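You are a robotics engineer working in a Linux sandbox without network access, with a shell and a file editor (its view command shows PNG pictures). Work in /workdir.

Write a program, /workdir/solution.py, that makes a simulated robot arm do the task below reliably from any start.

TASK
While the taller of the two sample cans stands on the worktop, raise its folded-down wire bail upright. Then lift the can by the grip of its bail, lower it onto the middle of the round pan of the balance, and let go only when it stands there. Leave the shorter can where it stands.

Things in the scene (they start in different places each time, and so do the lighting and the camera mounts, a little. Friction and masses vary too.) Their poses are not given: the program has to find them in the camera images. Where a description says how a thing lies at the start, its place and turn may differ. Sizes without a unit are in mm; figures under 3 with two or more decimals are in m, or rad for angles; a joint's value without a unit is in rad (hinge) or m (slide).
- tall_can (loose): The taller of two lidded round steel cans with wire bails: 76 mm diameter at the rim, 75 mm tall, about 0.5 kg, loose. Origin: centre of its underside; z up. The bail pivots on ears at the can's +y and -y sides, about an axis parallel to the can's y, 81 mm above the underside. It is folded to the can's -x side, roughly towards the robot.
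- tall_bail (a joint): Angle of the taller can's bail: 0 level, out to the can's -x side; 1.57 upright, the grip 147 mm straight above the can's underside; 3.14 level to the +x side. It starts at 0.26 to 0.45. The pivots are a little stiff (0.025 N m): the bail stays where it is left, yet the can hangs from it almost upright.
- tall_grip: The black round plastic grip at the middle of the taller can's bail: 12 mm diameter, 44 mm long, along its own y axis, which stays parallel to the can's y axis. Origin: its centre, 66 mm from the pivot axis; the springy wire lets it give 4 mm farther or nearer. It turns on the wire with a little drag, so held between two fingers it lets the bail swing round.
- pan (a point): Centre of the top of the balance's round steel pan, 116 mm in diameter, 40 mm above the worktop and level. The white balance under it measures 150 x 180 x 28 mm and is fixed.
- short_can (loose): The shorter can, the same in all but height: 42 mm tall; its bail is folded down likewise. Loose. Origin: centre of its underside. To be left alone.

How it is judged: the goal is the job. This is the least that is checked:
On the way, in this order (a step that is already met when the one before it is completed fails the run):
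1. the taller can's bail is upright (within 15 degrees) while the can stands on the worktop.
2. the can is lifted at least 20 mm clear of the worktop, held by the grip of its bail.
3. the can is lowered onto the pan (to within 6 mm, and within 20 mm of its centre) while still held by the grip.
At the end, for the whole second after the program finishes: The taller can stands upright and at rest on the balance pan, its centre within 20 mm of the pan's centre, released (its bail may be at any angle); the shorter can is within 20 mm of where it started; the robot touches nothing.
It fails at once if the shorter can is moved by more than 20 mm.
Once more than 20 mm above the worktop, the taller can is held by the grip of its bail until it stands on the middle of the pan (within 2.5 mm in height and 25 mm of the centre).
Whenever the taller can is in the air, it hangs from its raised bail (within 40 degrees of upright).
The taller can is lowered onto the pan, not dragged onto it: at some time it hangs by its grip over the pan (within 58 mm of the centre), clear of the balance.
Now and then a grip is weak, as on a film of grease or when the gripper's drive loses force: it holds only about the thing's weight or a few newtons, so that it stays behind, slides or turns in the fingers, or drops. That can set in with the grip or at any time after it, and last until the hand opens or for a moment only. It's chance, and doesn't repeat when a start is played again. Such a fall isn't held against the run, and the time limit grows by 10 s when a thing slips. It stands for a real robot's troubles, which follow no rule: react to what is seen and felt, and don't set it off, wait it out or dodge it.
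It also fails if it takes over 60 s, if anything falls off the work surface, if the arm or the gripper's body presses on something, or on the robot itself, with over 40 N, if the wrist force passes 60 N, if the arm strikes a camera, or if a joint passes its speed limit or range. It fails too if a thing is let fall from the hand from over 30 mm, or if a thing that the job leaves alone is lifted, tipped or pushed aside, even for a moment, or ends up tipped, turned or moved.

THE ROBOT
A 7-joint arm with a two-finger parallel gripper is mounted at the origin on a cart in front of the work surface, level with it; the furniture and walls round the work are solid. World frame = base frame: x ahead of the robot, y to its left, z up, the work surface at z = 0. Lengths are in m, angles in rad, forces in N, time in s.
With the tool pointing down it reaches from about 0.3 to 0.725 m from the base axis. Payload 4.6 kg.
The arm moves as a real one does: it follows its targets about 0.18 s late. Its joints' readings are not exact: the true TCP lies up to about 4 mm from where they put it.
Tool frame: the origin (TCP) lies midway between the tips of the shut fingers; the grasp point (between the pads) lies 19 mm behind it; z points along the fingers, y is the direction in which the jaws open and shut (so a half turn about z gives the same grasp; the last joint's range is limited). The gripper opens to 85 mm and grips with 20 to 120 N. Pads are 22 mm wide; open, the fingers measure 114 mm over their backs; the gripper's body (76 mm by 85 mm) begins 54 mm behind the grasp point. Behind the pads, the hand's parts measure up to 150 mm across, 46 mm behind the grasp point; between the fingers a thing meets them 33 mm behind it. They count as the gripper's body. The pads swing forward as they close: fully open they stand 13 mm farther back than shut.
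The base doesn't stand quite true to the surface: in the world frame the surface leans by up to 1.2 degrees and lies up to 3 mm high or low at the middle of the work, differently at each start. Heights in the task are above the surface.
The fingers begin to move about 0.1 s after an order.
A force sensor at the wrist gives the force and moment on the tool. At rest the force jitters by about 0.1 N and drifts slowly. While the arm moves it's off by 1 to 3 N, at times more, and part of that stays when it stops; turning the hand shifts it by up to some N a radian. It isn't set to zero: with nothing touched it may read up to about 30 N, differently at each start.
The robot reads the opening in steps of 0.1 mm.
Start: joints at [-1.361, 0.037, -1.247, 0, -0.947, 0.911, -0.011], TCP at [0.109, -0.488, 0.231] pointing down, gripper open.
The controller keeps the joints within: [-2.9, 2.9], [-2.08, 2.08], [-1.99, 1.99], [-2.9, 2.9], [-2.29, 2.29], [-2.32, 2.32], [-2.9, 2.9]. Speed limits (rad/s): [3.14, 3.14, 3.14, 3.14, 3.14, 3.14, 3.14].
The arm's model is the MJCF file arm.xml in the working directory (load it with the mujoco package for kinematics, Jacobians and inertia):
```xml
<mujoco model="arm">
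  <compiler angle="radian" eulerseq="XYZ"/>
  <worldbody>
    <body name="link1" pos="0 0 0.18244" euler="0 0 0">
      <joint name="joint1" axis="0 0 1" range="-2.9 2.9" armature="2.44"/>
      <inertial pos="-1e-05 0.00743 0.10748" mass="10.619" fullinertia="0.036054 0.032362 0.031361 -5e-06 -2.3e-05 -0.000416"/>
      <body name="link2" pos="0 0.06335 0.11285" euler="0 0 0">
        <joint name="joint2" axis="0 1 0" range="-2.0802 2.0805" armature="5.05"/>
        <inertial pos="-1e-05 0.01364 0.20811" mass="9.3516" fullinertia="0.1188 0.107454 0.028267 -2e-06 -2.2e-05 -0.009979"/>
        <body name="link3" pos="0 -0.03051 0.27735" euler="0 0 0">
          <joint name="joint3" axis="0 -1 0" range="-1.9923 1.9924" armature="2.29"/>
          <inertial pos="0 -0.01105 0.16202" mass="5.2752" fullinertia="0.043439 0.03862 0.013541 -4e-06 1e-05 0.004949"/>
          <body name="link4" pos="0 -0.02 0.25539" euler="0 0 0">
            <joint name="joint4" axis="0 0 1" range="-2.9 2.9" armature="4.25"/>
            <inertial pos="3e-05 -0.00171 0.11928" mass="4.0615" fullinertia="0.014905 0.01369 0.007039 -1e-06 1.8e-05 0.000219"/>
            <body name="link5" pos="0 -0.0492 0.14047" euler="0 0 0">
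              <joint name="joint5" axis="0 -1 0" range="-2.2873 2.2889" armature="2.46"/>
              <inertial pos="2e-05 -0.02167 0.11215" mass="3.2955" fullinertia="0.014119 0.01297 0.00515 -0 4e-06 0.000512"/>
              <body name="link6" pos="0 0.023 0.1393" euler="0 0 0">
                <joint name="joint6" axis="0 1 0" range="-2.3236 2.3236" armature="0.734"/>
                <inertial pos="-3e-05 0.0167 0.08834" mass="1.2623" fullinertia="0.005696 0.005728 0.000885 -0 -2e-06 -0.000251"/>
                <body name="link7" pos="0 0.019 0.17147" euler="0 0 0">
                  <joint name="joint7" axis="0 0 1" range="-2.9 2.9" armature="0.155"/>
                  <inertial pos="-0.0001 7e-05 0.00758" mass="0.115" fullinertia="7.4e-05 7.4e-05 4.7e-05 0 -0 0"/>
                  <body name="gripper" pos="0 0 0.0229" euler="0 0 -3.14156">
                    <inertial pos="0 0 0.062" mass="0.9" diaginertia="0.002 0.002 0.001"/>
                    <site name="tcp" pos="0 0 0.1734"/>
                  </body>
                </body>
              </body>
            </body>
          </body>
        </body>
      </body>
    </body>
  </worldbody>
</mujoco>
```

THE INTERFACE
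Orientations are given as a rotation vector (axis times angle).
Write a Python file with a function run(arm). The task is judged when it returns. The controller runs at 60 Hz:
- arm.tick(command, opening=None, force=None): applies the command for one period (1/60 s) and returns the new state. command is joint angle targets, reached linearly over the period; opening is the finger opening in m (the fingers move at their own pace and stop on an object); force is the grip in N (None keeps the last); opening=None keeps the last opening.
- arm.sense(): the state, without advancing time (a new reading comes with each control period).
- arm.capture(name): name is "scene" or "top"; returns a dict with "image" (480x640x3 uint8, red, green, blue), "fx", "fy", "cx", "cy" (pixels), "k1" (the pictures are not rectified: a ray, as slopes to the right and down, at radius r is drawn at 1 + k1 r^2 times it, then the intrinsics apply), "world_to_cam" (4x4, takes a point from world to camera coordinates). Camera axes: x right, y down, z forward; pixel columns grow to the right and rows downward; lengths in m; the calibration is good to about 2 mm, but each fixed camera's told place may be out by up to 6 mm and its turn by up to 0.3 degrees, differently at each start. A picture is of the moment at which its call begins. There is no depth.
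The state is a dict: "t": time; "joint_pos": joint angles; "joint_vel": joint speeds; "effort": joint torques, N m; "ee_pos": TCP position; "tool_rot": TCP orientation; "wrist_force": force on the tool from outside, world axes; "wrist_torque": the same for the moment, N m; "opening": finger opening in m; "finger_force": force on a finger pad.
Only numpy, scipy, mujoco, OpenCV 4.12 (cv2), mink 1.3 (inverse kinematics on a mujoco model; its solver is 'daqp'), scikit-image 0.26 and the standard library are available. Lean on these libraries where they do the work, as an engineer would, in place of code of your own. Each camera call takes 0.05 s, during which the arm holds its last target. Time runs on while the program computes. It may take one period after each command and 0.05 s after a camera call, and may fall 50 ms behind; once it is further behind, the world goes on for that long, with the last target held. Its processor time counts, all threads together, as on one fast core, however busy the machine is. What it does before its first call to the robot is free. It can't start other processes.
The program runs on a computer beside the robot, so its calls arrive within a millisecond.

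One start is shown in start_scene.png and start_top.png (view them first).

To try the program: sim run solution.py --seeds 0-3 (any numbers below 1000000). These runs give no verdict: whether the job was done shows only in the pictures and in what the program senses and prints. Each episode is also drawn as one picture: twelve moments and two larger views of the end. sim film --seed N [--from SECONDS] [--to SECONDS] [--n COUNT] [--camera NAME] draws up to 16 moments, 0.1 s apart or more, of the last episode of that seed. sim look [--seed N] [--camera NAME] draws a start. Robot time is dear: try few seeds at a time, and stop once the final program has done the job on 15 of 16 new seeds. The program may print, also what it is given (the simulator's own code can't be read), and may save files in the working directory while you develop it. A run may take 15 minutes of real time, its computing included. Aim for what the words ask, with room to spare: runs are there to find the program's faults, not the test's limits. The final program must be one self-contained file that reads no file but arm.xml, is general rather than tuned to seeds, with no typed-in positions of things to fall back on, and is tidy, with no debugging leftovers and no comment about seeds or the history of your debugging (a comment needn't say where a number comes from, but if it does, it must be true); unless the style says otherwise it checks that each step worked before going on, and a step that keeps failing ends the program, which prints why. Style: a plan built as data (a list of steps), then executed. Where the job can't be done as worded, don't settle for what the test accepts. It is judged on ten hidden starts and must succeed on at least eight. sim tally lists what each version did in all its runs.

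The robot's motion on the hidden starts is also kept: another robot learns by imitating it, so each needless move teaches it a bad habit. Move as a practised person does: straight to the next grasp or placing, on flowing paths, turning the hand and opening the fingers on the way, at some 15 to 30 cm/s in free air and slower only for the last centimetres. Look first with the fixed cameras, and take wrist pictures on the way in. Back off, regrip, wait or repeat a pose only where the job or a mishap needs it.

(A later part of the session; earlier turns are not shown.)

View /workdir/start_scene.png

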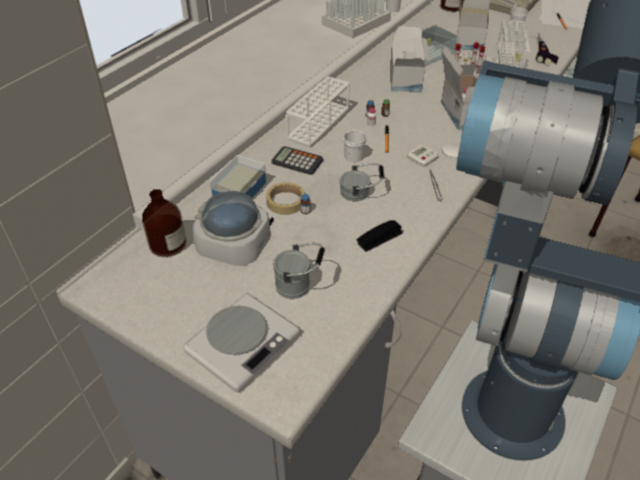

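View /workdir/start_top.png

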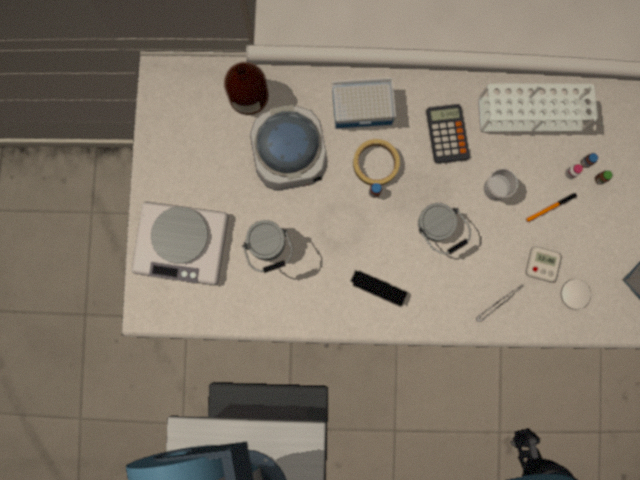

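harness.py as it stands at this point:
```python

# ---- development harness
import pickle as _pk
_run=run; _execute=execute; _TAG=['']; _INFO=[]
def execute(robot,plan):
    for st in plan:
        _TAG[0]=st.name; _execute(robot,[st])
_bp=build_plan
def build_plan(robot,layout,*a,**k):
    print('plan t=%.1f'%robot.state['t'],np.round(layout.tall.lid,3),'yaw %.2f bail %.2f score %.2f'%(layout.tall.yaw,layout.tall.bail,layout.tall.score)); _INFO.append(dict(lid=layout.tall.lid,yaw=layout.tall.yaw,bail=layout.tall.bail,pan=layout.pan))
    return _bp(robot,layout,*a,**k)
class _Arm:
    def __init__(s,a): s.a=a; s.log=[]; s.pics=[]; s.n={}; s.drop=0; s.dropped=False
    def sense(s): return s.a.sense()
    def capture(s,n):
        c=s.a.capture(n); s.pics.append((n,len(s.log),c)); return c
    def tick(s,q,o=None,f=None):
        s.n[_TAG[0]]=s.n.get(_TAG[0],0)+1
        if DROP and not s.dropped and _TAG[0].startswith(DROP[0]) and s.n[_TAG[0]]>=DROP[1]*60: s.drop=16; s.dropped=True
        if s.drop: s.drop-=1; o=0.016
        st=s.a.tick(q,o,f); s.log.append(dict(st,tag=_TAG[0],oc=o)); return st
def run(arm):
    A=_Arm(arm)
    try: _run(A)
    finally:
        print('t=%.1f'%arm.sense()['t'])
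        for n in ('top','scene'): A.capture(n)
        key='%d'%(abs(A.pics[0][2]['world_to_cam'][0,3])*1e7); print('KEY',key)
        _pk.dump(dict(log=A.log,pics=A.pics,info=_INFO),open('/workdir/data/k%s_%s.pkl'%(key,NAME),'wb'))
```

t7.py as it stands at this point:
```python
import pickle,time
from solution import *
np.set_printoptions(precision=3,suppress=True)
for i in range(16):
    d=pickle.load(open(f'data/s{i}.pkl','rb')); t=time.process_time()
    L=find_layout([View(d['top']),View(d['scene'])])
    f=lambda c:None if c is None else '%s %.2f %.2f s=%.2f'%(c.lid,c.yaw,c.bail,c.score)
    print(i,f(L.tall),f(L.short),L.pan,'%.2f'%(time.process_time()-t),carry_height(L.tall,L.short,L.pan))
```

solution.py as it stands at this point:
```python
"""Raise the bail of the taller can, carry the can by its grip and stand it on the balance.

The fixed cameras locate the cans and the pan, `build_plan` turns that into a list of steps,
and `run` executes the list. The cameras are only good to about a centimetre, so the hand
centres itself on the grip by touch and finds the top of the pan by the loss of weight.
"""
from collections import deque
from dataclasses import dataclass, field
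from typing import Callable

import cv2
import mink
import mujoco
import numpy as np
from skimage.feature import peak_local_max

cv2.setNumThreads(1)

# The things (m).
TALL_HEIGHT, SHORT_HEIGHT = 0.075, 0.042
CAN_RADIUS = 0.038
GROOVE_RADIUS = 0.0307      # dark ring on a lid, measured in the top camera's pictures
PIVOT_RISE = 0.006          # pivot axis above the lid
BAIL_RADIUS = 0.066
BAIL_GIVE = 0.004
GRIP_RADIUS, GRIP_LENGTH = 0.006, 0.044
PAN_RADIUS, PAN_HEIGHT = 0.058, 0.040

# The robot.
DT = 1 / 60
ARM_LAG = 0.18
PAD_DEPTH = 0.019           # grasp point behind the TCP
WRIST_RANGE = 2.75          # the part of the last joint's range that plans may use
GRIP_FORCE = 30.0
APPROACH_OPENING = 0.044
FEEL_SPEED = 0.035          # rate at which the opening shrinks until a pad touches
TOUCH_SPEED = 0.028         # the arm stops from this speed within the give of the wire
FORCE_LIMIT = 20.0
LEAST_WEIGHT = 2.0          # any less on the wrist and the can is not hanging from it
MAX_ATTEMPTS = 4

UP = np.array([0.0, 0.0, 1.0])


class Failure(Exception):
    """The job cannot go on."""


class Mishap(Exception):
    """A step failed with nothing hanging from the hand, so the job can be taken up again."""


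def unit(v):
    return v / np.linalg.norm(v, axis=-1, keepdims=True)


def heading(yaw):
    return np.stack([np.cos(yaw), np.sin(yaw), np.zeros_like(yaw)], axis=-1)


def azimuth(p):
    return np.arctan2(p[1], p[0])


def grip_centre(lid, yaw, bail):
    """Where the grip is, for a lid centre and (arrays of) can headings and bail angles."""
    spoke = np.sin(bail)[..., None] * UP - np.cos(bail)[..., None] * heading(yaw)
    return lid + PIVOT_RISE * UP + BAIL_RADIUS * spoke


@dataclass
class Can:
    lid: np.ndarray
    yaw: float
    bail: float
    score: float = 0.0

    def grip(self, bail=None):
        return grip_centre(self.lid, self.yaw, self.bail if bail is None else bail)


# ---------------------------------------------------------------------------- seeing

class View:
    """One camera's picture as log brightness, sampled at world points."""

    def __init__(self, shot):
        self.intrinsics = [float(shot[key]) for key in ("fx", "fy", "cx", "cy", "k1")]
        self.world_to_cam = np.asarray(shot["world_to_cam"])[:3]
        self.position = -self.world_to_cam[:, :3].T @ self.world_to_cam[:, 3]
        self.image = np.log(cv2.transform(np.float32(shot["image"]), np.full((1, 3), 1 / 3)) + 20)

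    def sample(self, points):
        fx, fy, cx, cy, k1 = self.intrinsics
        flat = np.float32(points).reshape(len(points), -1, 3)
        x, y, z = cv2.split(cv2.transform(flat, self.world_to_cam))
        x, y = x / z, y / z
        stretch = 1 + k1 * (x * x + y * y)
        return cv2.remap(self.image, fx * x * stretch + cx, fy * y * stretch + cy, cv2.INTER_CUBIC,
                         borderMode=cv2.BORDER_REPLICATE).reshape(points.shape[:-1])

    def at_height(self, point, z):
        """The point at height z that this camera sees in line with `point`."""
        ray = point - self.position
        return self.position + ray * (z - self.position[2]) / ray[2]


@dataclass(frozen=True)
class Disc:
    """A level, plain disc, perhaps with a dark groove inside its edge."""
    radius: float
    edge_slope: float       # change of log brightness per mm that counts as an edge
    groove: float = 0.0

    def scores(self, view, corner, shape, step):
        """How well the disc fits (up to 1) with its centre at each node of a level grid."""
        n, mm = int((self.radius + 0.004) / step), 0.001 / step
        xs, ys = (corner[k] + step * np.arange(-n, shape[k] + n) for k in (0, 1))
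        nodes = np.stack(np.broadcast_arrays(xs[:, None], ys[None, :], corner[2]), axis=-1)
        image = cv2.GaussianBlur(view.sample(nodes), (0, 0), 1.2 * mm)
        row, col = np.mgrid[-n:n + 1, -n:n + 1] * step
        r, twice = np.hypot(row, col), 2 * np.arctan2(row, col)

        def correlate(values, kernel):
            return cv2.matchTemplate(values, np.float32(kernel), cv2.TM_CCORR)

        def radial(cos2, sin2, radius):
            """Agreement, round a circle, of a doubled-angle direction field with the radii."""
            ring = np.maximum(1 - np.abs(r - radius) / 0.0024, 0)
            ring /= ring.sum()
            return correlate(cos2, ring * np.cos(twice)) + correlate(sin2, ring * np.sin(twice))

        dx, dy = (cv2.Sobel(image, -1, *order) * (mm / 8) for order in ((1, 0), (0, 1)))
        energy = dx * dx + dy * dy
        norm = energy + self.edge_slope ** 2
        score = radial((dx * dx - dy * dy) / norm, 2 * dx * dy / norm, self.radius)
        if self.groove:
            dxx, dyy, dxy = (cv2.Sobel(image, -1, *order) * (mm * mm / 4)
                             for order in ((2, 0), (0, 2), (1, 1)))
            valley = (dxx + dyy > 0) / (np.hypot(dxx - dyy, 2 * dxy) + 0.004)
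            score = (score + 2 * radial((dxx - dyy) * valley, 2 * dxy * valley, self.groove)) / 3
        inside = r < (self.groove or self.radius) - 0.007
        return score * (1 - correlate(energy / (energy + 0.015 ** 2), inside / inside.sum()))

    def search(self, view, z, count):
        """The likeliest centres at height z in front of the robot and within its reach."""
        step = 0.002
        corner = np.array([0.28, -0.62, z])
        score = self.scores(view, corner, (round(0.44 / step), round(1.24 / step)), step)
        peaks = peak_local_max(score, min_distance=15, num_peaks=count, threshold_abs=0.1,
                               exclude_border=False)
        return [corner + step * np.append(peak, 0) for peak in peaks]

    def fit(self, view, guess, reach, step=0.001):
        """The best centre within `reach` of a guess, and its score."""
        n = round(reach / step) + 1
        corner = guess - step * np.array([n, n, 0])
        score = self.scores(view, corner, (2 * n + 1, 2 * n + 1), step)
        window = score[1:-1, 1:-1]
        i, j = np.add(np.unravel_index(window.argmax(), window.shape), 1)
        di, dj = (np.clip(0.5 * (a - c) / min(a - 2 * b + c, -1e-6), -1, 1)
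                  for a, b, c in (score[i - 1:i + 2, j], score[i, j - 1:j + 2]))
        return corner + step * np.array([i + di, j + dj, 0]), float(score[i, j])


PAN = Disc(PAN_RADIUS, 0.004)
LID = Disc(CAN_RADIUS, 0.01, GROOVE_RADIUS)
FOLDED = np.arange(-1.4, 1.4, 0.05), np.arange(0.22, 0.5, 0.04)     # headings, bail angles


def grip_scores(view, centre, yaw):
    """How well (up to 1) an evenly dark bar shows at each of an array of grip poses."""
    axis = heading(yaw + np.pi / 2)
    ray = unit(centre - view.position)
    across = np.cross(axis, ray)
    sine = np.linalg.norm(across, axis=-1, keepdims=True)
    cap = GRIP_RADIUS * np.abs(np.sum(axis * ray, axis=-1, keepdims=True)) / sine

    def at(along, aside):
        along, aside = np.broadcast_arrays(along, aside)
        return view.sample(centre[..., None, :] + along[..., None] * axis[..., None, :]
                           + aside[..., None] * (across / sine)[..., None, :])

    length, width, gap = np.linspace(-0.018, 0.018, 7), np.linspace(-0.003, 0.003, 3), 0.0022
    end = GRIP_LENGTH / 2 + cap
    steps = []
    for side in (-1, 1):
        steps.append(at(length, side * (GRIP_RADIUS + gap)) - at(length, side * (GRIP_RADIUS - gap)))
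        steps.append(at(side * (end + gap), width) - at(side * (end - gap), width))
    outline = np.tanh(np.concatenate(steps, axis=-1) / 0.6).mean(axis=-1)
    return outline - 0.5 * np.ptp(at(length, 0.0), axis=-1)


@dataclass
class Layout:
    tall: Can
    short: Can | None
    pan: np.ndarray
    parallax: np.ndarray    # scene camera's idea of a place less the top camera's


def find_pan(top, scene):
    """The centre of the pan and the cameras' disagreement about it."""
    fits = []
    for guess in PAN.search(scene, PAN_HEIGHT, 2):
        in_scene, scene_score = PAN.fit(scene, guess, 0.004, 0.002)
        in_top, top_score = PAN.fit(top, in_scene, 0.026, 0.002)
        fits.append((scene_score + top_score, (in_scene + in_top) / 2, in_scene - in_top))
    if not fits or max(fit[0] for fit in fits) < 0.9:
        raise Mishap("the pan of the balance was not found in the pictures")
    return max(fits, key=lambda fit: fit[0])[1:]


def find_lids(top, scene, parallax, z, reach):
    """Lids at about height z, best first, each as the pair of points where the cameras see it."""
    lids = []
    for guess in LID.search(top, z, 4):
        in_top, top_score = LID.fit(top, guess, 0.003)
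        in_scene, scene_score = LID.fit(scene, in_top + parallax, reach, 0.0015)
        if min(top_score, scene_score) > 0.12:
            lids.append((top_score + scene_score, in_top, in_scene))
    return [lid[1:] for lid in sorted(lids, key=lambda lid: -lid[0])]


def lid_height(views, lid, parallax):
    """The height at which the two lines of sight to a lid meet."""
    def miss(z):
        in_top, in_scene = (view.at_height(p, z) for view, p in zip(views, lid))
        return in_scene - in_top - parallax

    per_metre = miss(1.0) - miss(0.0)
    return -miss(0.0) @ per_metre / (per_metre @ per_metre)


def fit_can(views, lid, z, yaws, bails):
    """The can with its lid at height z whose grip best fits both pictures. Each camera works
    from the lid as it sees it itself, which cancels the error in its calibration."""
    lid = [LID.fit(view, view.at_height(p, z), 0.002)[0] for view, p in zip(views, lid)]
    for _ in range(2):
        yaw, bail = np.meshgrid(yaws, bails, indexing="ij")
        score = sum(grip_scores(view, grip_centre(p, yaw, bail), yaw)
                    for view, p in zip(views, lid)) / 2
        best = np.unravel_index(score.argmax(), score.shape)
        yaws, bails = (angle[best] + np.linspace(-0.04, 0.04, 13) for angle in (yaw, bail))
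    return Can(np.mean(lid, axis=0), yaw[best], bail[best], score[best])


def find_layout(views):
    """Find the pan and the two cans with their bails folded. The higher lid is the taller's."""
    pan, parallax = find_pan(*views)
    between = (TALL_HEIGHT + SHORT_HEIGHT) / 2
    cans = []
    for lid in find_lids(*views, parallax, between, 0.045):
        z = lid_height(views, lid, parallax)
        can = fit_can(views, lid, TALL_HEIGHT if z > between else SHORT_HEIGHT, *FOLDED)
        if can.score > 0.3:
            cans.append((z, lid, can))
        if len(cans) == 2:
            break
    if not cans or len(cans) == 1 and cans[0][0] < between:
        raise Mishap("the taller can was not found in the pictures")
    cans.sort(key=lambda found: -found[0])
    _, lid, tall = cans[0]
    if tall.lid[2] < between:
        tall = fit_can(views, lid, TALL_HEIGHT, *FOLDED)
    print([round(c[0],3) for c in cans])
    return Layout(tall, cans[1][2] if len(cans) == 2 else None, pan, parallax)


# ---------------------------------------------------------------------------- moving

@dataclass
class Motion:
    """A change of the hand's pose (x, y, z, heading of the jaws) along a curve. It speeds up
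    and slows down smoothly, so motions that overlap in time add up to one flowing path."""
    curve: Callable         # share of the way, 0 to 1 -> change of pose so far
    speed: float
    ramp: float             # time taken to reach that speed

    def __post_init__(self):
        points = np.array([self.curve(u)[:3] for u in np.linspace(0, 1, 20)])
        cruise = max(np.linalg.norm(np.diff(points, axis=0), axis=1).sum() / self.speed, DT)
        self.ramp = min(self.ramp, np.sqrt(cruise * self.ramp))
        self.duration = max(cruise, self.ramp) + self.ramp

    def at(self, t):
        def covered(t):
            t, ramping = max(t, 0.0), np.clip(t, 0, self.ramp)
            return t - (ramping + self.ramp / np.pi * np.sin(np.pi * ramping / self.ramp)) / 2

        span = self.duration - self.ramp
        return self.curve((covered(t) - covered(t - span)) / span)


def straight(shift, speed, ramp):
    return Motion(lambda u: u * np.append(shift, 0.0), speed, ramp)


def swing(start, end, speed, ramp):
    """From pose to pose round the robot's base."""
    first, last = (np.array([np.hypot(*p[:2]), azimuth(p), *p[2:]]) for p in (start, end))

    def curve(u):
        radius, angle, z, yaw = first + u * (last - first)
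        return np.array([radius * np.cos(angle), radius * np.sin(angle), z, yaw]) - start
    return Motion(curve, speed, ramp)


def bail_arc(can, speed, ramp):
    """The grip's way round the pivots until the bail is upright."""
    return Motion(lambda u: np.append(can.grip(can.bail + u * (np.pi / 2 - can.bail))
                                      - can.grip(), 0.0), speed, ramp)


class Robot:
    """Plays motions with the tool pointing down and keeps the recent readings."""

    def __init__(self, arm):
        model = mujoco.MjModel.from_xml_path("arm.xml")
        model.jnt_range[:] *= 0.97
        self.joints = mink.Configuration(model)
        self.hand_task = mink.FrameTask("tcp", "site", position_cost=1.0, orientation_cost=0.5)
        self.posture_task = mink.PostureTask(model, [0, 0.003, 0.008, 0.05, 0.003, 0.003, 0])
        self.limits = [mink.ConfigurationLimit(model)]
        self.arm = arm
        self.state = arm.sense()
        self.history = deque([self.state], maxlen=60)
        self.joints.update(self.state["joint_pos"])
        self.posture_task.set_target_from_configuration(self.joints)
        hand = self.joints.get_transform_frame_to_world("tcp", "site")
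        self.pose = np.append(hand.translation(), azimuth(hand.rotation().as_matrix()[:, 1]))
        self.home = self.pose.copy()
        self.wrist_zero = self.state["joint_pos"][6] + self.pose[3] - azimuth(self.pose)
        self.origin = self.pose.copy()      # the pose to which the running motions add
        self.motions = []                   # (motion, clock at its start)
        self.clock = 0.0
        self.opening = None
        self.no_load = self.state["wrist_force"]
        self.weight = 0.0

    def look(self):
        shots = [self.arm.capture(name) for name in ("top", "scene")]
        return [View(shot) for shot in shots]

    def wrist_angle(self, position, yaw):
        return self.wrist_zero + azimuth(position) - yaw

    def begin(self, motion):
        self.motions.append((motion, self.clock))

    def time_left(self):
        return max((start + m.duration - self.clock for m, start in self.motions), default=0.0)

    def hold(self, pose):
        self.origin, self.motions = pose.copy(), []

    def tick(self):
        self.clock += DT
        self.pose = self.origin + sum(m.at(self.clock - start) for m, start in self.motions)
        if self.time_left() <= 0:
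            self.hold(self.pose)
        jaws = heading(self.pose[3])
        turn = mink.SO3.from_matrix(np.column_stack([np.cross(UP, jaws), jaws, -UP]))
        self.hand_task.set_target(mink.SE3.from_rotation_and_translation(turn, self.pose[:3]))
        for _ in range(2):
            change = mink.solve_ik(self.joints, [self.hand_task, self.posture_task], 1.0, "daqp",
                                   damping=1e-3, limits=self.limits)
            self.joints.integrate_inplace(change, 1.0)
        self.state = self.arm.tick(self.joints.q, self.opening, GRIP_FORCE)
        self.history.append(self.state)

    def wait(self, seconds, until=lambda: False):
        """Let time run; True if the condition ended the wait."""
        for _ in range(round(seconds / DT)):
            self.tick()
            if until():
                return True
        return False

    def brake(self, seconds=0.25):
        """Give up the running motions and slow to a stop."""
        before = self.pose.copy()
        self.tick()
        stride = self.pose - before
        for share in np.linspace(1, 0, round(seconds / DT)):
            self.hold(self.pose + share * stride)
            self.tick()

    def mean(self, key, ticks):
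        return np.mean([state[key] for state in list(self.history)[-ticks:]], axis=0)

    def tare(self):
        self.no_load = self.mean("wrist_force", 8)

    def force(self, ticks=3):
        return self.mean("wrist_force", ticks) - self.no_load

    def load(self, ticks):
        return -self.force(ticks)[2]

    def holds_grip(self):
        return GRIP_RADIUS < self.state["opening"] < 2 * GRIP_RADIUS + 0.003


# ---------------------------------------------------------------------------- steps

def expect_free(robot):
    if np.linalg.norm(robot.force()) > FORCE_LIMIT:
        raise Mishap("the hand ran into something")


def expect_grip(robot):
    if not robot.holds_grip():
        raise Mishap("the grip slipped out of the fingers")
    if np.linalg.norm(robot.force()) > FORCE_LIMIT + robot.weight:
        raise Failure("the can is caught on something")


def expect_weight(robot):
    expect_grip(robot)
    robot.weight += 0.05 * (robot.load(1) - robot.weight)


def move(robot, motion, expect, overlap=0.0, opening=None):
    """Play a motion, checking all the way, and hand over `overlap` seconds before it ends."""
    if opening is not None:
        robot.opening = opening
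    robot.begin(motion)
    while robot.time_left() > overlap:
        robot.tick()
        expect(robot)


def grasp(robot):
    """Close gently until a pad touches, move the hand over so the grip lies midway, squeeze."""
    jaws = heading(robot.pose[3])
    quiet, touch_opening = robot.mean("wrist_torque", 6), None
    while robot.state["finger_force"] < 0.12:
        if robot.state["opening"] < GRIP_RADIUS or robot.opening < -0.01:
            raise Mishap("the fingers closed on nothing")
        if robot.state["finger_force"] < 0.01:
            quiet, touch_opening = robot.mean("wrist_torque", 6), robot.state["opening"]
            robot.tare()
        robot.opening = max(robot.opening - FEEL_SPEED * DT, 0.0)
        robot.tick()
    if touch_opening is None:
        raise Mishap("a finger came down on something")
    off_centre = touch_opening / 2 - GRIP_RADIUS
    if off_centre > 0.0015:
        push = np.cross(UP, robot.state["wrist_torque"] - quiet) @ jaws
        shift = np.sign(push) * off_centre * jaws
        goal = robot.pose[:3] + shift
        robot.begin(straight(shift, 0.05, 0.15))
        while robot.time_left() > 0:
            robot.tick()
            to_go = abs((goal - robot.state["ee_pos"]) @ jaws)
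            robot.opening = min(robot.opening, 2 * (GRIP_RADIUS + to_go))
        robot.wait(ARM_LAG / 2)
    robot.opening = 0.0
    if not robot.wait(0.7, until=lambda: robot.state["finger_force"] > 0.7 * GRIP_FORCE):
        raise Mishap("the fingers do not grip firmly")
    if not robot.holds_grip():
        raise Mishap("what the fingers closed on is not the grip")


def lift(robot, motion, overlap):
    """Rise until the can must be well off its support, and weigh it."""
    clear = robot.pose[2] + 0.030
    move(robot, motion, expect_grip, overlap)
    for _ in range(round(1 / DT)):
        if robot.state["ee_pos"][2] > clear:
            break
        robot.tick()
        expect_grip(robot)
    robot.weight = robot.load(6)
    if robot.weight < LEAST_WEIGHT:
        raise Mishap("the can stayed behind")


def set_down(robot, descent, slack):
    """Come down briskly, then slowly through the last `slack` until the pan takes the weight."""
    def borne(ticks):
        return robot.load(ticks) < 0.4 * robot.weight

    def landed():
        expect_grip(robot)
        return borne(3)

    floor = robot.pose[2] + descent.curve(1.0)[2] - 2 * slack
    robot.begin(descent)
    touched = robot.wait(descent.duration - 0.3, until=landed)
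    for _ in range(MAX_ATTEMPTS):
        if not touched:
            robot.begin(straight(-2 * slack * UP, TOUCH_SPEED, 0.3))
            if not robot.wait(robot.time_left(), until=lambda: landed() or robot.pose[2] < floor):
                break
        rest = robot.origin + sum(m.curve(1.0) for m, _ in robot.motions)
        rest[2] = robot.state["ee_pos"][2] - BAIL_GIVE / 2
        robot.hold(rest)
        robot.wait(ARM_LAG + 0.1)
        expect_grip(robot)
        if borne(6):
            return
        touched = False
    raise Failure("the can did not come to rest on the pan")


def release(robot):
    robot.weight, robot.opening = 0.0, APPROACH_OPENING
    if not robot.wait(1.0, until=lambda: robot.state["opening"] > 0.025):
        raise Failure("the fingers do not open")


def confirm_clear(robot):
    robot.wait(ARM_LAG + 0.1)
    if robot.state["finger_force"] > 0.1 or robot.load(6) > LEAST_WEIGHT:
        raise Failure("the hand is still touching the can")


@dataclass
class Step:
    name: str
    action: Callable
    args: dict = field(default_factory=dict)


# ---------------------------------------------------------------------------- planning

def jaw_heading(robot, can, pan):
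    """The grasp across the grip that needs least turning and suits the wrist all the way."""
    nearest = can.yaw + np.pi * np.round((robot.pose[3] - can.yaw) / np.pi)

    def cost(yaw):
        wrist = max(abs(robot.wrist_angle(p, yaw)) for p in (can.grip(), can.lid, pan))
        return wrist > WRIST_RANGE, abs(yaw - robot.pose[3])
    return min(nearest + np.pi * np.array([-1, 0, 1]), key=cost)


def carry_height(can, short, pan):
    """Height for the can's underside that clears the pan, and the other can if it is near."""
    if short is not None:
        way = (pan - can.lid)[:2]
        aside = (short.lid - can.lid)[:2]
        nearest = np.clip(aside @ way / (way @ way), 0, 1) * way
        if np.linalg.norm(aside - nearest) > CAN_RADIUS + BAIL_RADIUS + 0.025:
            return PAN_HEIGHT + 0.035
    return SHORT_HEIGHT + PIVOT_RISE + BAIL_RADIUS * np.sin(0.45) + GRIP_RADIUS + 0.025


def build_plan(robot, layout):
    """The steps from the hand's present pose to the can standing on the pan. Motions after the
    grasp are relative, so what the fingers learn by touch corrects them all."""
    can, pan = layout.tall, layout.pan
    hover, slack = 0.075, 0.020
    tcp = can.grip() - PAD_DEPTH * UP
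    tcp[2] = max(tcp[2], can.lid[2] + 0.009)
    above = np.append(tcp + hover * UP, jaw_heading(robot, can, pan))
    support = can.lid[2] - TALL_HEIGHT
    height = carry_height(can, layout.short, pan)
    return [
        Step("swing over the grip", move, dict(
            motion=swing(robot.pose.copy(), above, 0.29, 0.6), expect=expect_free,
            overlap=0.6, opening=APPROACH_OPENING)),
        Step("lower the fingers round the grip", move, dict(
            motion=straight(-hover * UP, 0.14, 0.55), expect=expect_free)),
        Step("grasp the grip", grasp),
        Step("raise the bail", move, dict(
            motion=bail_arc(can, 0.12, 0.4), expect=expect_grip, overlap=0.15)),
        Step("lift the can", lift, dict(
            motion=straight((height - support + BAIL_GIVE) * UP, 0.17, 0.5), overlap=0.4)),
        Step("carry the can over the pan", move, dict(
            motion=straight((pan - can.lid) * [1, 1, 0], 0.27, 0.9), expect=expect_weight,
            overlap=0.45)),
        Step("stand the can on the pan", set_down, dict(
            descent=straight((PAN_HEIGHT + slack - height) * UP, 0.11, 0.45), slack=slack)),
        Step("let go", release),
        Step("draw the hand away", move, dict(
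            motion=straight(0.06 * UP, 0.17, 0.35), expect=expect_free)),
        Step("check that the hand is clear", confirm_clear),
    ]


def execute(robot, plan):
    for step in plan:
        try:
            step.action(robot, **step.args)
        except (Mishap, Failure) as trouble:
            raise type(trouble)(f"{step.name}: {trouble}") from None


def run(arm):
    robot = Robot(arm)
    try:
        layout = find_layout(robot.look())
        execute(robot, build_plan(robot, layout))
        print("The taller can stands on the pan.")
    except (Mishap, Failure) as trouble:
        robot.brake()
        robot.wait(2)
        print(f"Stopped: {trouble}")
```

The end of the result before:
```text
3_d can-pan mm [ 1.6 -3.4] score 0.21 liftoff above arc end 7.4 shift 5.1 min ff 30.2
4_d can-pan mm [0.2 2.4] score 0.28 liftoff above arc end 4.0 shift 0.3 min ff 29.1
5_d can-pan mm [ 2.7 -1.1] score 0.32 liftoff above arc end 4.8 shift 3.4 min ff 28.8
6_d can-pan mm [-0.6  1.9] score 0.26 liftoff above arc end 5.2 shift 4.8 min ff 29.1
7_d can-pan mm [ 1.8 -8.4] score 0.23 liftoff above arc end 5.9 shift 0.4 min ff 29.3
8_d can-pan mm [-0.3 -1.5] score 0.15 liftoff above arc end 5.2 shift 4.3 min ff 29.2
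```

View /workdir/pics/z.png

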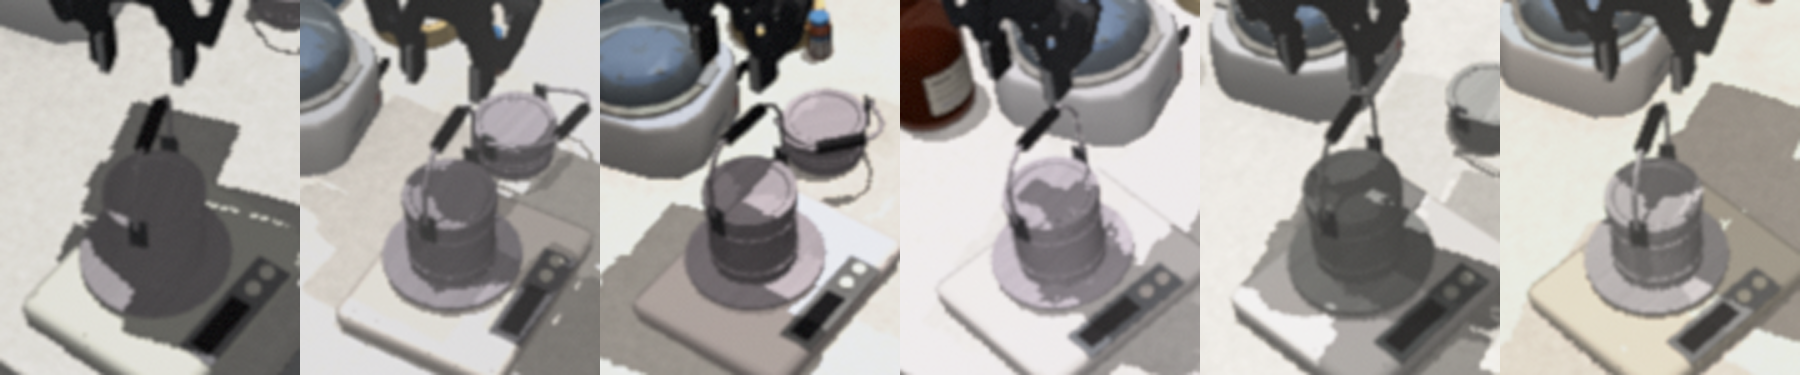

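```bash
cd /workdir; python - <<'E'
s=open('solution.py').read()
def rep(a,b,n=1):
    global s
    assert s.count(a)>=1,a
    s=s.replace(a,b)
def between(a,b,new):
    global s
    i=s.index(a); j=s.index(b,i) if b else len(s); s=s[:i]+new+s[j:]
rep("from dataclasses import dataclass, field","from dataclasses import dataclass, field, replace")
between("# The things","# The robot.",'''# The things (m, rad). A can's "lid" is the centre of the dark groove that runs round its lid;
# the groove's radius and depth are estimated from the cameras' pictures.
CAN_RADIUS = 0.038
GROOVE_RADIUS, GROOVE_DEPTH = 0.0307, 0.0025
TALL_LID, SHORT_LID = 0.075 - GROOVE_DEPTH, 0.042 - GROOVE_DEPTH
PIVOT_RISE = 0.006 + GROOVE_DEPTH
BAIL_RADIUS, BAIL_GIVE = 0.066, 0.004
BAIL_FOLDED = 0.26, 0.45
GRIP_RADIUS, GRIP_LENGTH = 0.006, 0.044
PAN_RADIUS, PAN_HEIGHT = 0.058, 0.040

''')
between("def grip_centre","# ---------------------------------------------------------------------------- seeing",'''def grip_centre(lid, yaw, bail, lean=0.0):
    """Where the grip is; all arguments may be arrays. `lean` tips the can towards its +y."""
    up = np.cos(lean)[..., None] * UP + np.sin(lean)[..., None] * heading(yaw + np.pi / 2)
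    spoke = np.sin(bail)[..., None] * up - np.cos(bail)[..., None] * heading(yaw)
    return lid + PIVOT_RISE * up + BAIL_RADIUS * spoke


@dataclass
class Can:
    lid: np.ndarray
    yaw: float
    bail: float
    lean: float = 0.0

    def grip(self, bail=None):
        return grip_centre(self.lid, self.yaw, self.bail if bail is None else bail, self.lean)


''')
rep("FOLDED = np.arange(-1.4, 1.4, 0.05), np.arange(0.22, 0.5, 0.04)     # headings, bail angles\n","")
rep('''def grip_scores(view, centre, yaw):
    """How well (up to 1) an evenly dark bar shows at each of an array of grip poses."""
    axis = heading(yaw + np.pi / 2)
''','''def grip_scores(view, lid, yaw, bail, lean=0.0):
    """How well (0 to 1) an evenly dark bar shows at the grip of each of an array of cans."""
    centre = grip_centre(lid, yaw, bail, lean)
    axis = np.cos(lean)[..., None] * heading(yaw + np.pi / 2) - np.sin(lean)[..., None] * UP
''')
rep("return outline - 0.5 * np.ptp(at(length, 0.0), axis=-1)","return np.maximum(outline - 0.5 * np.ptp(at(length, 0.0), axis=-1), 0)")
between("def find_lids","# ---------------------------------------------------------------------------- moving",'''def find_lids(top, scene, parallax):
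    """Lids, best first: the height of each, and the points at which the two cameras see it."""
    z = (TALL_LID + SHORT_LID) / 2
    lids = []
    for guess in LID.search(top, z, 4):
        in_top, top_score = LID.fit(top, guess, 0.003)
        in_scene, scene_score = LID.fit(scene, in_top + parallax, 0.045, 0.0015)
        if min(top_score, scene_score) > 0.12:
            miss = in_scene - in_top - parallax
            closing = (top.at_height(in_top, z + 1) - in_top
                       - scene.at_height(in_scene, z + 1) + in_scene)
            height = z + miss @ closing / (closing @ closing)
            lids.append((top_score + scene_score, height, (in_top, in_scene)))
    return [lid[1:] for lid in sorted(lids, key=lambda lid: -lid[0])]


def fit_folded_can(views, seen_at, z):
    """The can with its lid at height z whose folded bail fits the pictures, or None. Each
    camera works from the lid as it sees it itself, which cancels its calibration error."""
    lids = [LID.fit(view, view.at_height(p, z), 0.002)[0] for view, p in zip(views, seen_at)]
    yaws, bails = np.arange(-1.4, 1.4, 0.05), np.linspace(*BAIL_FOLDED, 6)
    for _ in range(2):
        yaw, bail = np.meshgrid(yaws, bails, indexing="ij")
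        scores = [grip_scores(view, lid, yaw, bail) for view, lid in zip(views, lids)]
        total = sum(scores) - 4 * (bail - np.mean(BAIL_FOLDED)) ** 2
        best = np.unravel_index(total.argmax(), total.shape)
        yaws, bails = (angle[best] + np.linspace(-0.04, 0.04, 13) for angle in (yaw, bail))
    if max(score[best] for score in scores) < 0.4:
        return None
    return Can(np.mean(lids, axis=0), yaw[best], bail[best])


def find_layout(views):
    """Find the pan and the two cans as they start. The higher lid is the taller can's."""
    pan, parallax = find_pan(*views)
    found = []
    for height, seen_at in find_lids(*views, parallax):
        z = min((TALL_LID, SHORT_LID), key=lambda z: abs(z - height))
        if len(found) < 2 and (can := fit_folded_can(views, seen_at, z)):
            found.append((height, seen_at, can))
    found.sort(key=lambda item: -item[0])
    print([round(c[0],3) for c in found])
    if len(found) == 2 and found[0][0] - found[1][0] > 0.015:
        tall, short = fit_folded_can(views, found[0][1], TALL_LID), found[1][2]
    else:
        tall, short = next((can for _, _, can in found if can.lid[2] == TALL_LID), None), None
    if tall is None:
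        raise Mishap("the taller can was not found in the pictures")
    return Layout(tall, short, pan, parallax)


def find_fallen_can(views, layout, near):
    """Find the taller can after a mishap, standing or leaning, with its bail at any angle.
    The top camera gives the lid and the grip's place over it, the scene camera their height."""
    top, scene = views
    yaw, bail, lean = np.meshgrid(np.arange(-1.6, 1.6, 0.08), np.arange(0.1, 3.1, 0.05),
                                  np.arange(-0.48, 0.5, 0.06), indexing="ij")
    heights, slop = np.meshgrid(np.arange(0.064, 0.126, 0.002), np.linspace(-0.006, 0.006, 9))
    fits = []
    for guess in LID.search(top, TALL_LID + PAN_HEIGHT / 2, 5):
        if np.linalg.norm((guess - near)[:2]) > 0.16:
            continue
        lid, lid_score = LID.fit(top, guess, 0.003)
        scores = grip_scores(top, lid, yaw, bail, lean)
        sideways = unit(np.cross(UP, lid - scene.position))
        lids = top.at_height(lid, heights[..., None]) + layout.parallax
        for peak in map(tuple, peak_local_max(scores, 3, num_peaks=3, exclude_border=False)):
            angles = yaw[peak], bail[peak], lean[peak]
            side_scores = grip_scores(scene, lids + slop[..., None] * sideways, *angles)
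            best = np.unravel_index(side_scores.argmax(), side_scores.shape)
            print('   cand',np.round(lids[best],3),np.round(angles,2),'%.2f %.2f %.2f'%(lid_score,scores[peak],side_scores[best]),slop[best])
            if min(scores[peak], side_scores[best]) > 0.3:
                fits.append((lid_score + scores[peak] + side_scores[best],
                             Can(lids[best] - layout.parallax / 2, *angles)))
    if not fits:
        raise Mishap("the taller can was not found standing with its grip in sight")
    return max(fits, key=lambda fit: fit[0])[1]


''')
rep('''        self.weight = 0.0

''','''        self.weight = 0.0
        self.felt_offset = np.zeros(3)      # where the grip was felt less where it was seen

''')
rep('''        goal = robot.pose[:3] + shift
''','''        goal = robot.pose[:3] + shift
        robot.felt_offset += shift
''')
rep('''    args: dict = field(default_factory=dict)
''','''    args: dict = field(default_factory=dict)
    stays: Can | None = None    # how the can is left, where known, if the grip slips in this step
''')
rep('''def unit(v):''','''class Slip(Mishap):
    """The fingers reached the grip but did not hold it."""


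def unit(v):''')
rep('Mishap("the grip slipped','Slip("the grip slipped'); rep('Mishap("the fingers do not grip','Slip("the fingers do not grip'); rep('Mishap("the can stayed','Slip("the can stayed')
between("def release","def confirm_clear",'''def release(robot, gap):
    robot.weight, robot.opening = 0.0, APPROACH_OPENING
    if not robot.wait(1.0, until=lambda: robot.state["opening"] > gap):
        raise Failure("the fingers do not open")


''')
rep("return SHORT_HEIGHT + PIVOT_RISE + BAIL_RADIUS * np.sin(0.45) + GRIP_RADIUS + 0.025","return SHORT_LID + PIVOT_RISE + BAIL_RADIUS * np.sin(BAIL_FOLDED[1]) + GRIP_RADIUS + 0.025")
between("def build_plan",None,'''def approach_steps(robot, can, pan):
    """Bring the open fingers round the grip: straight down if the hand is already over it."""
    tcp = can.grip() + robot.felt_offset - PAD_DEPTH * UP
    tcp[2] = max(tcp[2], can.lid[2] + GROOVE_DEPTH + 0.009)
    descent = tcp - robot.pose[:3]
    steps = []
    if np.linalg.norm(descent[:2]) > 0.02:
        descent = -0.075 * UP
        above = np.append(tcp - descent, jaw_heading(robot, can, pan))
        steps.append(Step("swing over the grip", move, dict(
            motion=swing(robot.pose.copy(), above, 0.29, 0.6), expect=expect_free,
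            overlap=0.6, opening=APPROACH_OPENING)))
    return steps + [Step("lower the fingers round the grip", move, dict(
        motion=straight(descent, 0.14, 0.55), expect=expect_free))]


def build_plan(robot, layout):
    """The steps from the hand's present pose to the can standing on the pan. Motions after the
    grasp are relative, so what the fingers learn by touch corrects them all."""
    can, pan = layout.tall, layout.pan
    raised = replace(can, bail=np.pi / 2)
    support = can.lid[2] - TALL_LID
    height = carry_height(can, layout.short, pan)
    slack = 0.020
    return approach_steps(robot, can, pan) + [
        Step("grasp the grip", grasp, stays=can),
        Step("raise the bail", move, dict(
            motion=bail_arc(can, 0.12, 0.4), expect=expect_grip, overlap=0.15)),
        Step("lift the can", lift, dict(
            motion=straight((height - support + BAIL_GIVE) * UP, 0.17, 0.5), overlap=0.4),
            stays=raised),
        Step("carry the can over the pan", move, dict(
            motion=straight((pan - raised.grip()) * [1, 1, 0], 0.27, 0.9), expect=expect_weight,
            overlap=0.45)),
        Step("stand the can on the pan", set_down, dict(
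            descent=straight((PAN_HEIGHT + slack - height) * UP, 0.11, 0.45), slack=slack)),
        Step("let go", release, dict(gap=0.025)),
        Step("draw the hand away", move, dict(
            motion=straight(0.06 * UP, 0.17, 0.35), expect=expect_free)),
        Step("check that the hand is clear", confirm_clear),
    ]


def stand_aside_plan(robot):
    """Rise clear of any bail and turn the arm out of the cameras' view of this place."""
    start = robot.pose.copy()
    rise = max(robot.home[2] - start[2], 0.0)
    start[2] += rise
    turn = max(-1.0, azimuth(robot.home) - azimuth(start))
    aside = np.hypot(*robot.home[:2]) * heading(azimuth(start) + turn) + start[2] * UP
    return [
        Step("rise", move, dict(
            motion=straight(rise * UP, 0.2, 0.4), expect=expect_free, overlap=0.3)),
        Step("move out of the cameras' view", move, dict(
            motion=swing(start, np.append(aside, start[3] + turn), 0.3, 0.5), expect=expect_free)),
    ]


def execute(robot, plan):
    """Carry out the steps in turn. Returns None, or the step that had a mishap and the mishap."""
    for step in plan:
        try:
            step.action(robot, **step.args)
        except Mishap as mishap:
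            print(f"Mishap in '{step.name}': {mishap}.")
            return step, mishap
        except Failure as failure:
            raise Failure(f"in '{step.name}', {failure}") from None
    return None


def persist(find):
    """Look again if a picture was not good enough."""
    for _ in range(2):
        try:
            return find()
        except Mishap as mishap:
            reason = mishap
    raise Failure(reason)


def recover(robot, layout, step, mishap):
    """Stop, open the hand and work out where the can is now."""
    place = robot.state["ee_pos"]
    robot.opening = APPROACH_OPENING
    robot.brake()
    release(robot, APPROACH_OPENING - 0.004)
    if isinstance(mishap, Slip) and step.stays:
        return step.stays
    if execute(robot, stand_aside_plan(robot)):
        raise Failure("the arm cannot get out of the cameras' view")
    robot.wait(ARM_LAG)
    return persist(lambda: find_fallen_can(robot.look(), layout, place))


def run(arm):
    robot = Robot(arm)
    try:
        layout = persist(lambda: find_layout(robot.look()))
        for attempt in range(1, MAX_ATTEMPTS + 1):
            trouble = execute(robot, build_plan(robot, layout))
            if trouble is None:
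                print("The taller can stands on the pan.")
                return
            if attempt < MAX_ATTEMPTS:
                layout.tall = recover(robot, layout, *trouble)
        raise Failure(f"still no success after {MAX_ATTEMPTS} attempts")
    except Failure as failure:
        robot.brake()
        print(f"Stopped: {failure}.")
''')
open('solution.py','w').write(s)
h=open('harness.py').read()
h=h.replace("_TAG[0]=st.name; _execute(robot,[st])","_TAG[0]=st.name; r=_execute(robot,[st])\n        if r: _TAG[0]='recover'; return r")
h=h.replace("'yaw %.2f bail %.2f score %.2f'%(layout.tall.yaw,layout.tall.bail,layout.tall.score)","'yaw %.2f bail %.2f lean %.2f'%(layout.tall.yaw,layout.tall.bail,layout.tall.lean)").replace("pan=layout.pan)","pan=layout.pan,parallax=layout.parallax)")
h=h.replace("if DROP and not s.dropped and _TAG[0].startswith(DROP[0]) and s.n[_TAG[0]]>=DROP[1]*60: s.drop=16; s.dropped=True",
"""if DROP and not s.dropped and _INFO:
            D=DROP[int(abs(s.pics[0][2]['world_to_cam'][0,3])*1e7)%len(DROP)] if isinstance(DROP,list) else DROP[min(DROP,key=lambda k:abs(k-_INFO[0]['pan'][0]))] if isinstance(DROP,dict) else DROP
            if (D[0]=='dist' and _TAG[0][:5] in('carry','stand') and np.linalg.norm((s.log[-1]['ee_pos']-_INFO[0]['pan'])[:2])<D[1]) or (_TAG[0].startswith(D[0]) and s.n[_TAG[0]]>=D[1]*60): s.drop=16; s.dropped=True; print('TEST DROP',D)""")
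open('harness.py','w').write(h)
E
sed -i "s/'%s %.2f %.2f s=%.2f'%(c.lid,c.yaw,c.bail,c.score)/'%s %.2f %.2f'%(c.lid,c.yaw,c.bail)/" t7.py; python t7.py
```

```text
[np.float64(0.07), np.float64(0.031)]
0 [ 0.524 -0.044  0.073] 0.09 0.32 [ 0.556 -0.34   0.04 ] 0.13 0.46 [0.508 0.145 0.04 ] 0.41 0.07500000000000001
[np.float64(0.075), np.float64(0.041)]
1 [ 0.409 -0.323  0.073] 0.54 0.46 [ 0.482 -0.055  0.04 ] 0.18 0.39 [0.491 0.118 0.04 ] 0.39 0.1077077252513412
[np.float64(0.067), np.float64(0.04)]
2 [ 0.475 -0.414  0.073] 0.07 0.40 [ 0.448 -0.144  0.04 ] 0.00 0.33 [0.426 0.023 0.04 ] 0.37 0.1077077252513412
[np.float64(0.074), np.float64(0.042)]
3 [ 0.38  -0.319  0.073] 0.35 0.38 [ 0.507 -0.178  0.04 ] -0.45 0.32 [0.42  0.135 0.04 ] 0.27 0.1077077252513412
[np.float64(0.079), np.float64(0.042)]
4 [ 0.482 -0.303  0.073] 0.12 0.39 [ 0.499 -0.146  0.04 ] -0.05 0.44 [0.461 0.011 0.04 ] 0.27 0.1077077252513412
[np.float64(0.068), np.float64(0.035)]
5 [ 0.406 -0.403  0.073] -0.06 0.43 [ 0.544 -0.129  0.04 ] -0.73 0.31 [0.501 0.034 0.04 ] 0.33 0.1077077252513412
[np.float64(0.078), np.float64(0.042)]
6 [ 0.505 -0.043  0.073] 0.04 0.37 [ 0.566 -0.348  0.04 ] -0.32 0.28 [0.586 0.12  0.04 ] 0.29 0.07500000000000001
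[np.float64(0.061), np.float64(0.036)]
7 [ 0.467 -0.447  0.073] 0.19 0.36 [ 0.515 -0.096  0.04 ] -0.02 0.28 [0.499 0.104 0.04 ] 0.32 0.1077077252513412
[np.float64(0.071), np.float64(0.039)]
8 [ 0.471 -0.102  0.073] 0.40 0.32 [ 0.546 -0.373  0.04 ] -0.26 0.33 [0.485 0.098 0.04 ] 0.30 0.07500000000000001
[np.float64(0.075), np.float64(0.04)]
9 [ 0.479 -0.244  0.073] 0.27 0.45 [ 0.565 -0.357  0.04 ] 0.15 0.37 [0.457 0.025 0.04 ] 0.37 0.07500000000000001
[np.float64(0.072), np.float64(0.038)]
10 [ 0.477 -0.286  0.073] 0.08 0.41 [ 0.515 -0.138  0.04 ] -0.57 0.43 [0.512 0.037 0.04 ] 0.34 0.1077077252513412
[np.float64(0.076), np.float64(0.044)]
11 [ 0.422 -0.224  0.073] -0.32 0.37 [ 0.369 -0.321  0.04 ] -0.23 0.30 [0.496 0.024 0.04 ] 0.35 0.1077077252513412
[np.float64(0.081), np.float64(0.041)]
12 [ 0.51  -0.433  0.073] 0.59 0.34 [ 0.554 -0.106  0.04 ] -0.21 0.37 [0.543 0.131 0.04 ] 0.36 0.1077077252513412
[np.float64(0.073), np.float64(0.038)]
13 [ 0.533 -0.311  0.073] -0.09 0.45 [ 0.532 -0.097  0.04 ] -0.34 0.27 [0.453 0.125 0.04 ] 0.39 0.1077077252513412
[np.float64(0.076), np.float64(0.042)]
14 [ 0.498 -0.287  0.073] 0.11 0.25 [ 0.558 -0.145  0.04 ] 0.24 0.29 [0.44  0.052 0.04 ] 0.30 0.1077077252513412
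[np.float64(0.065), np.float64(0.024)]
15 [ 0.465 -0.138  0.073] -0.76 0.43 [ 0.552 -0.404  0.04 ] -0.06 0.33 [0.481 0.057 0.04 ] 0.34 0.07500000000000001
```

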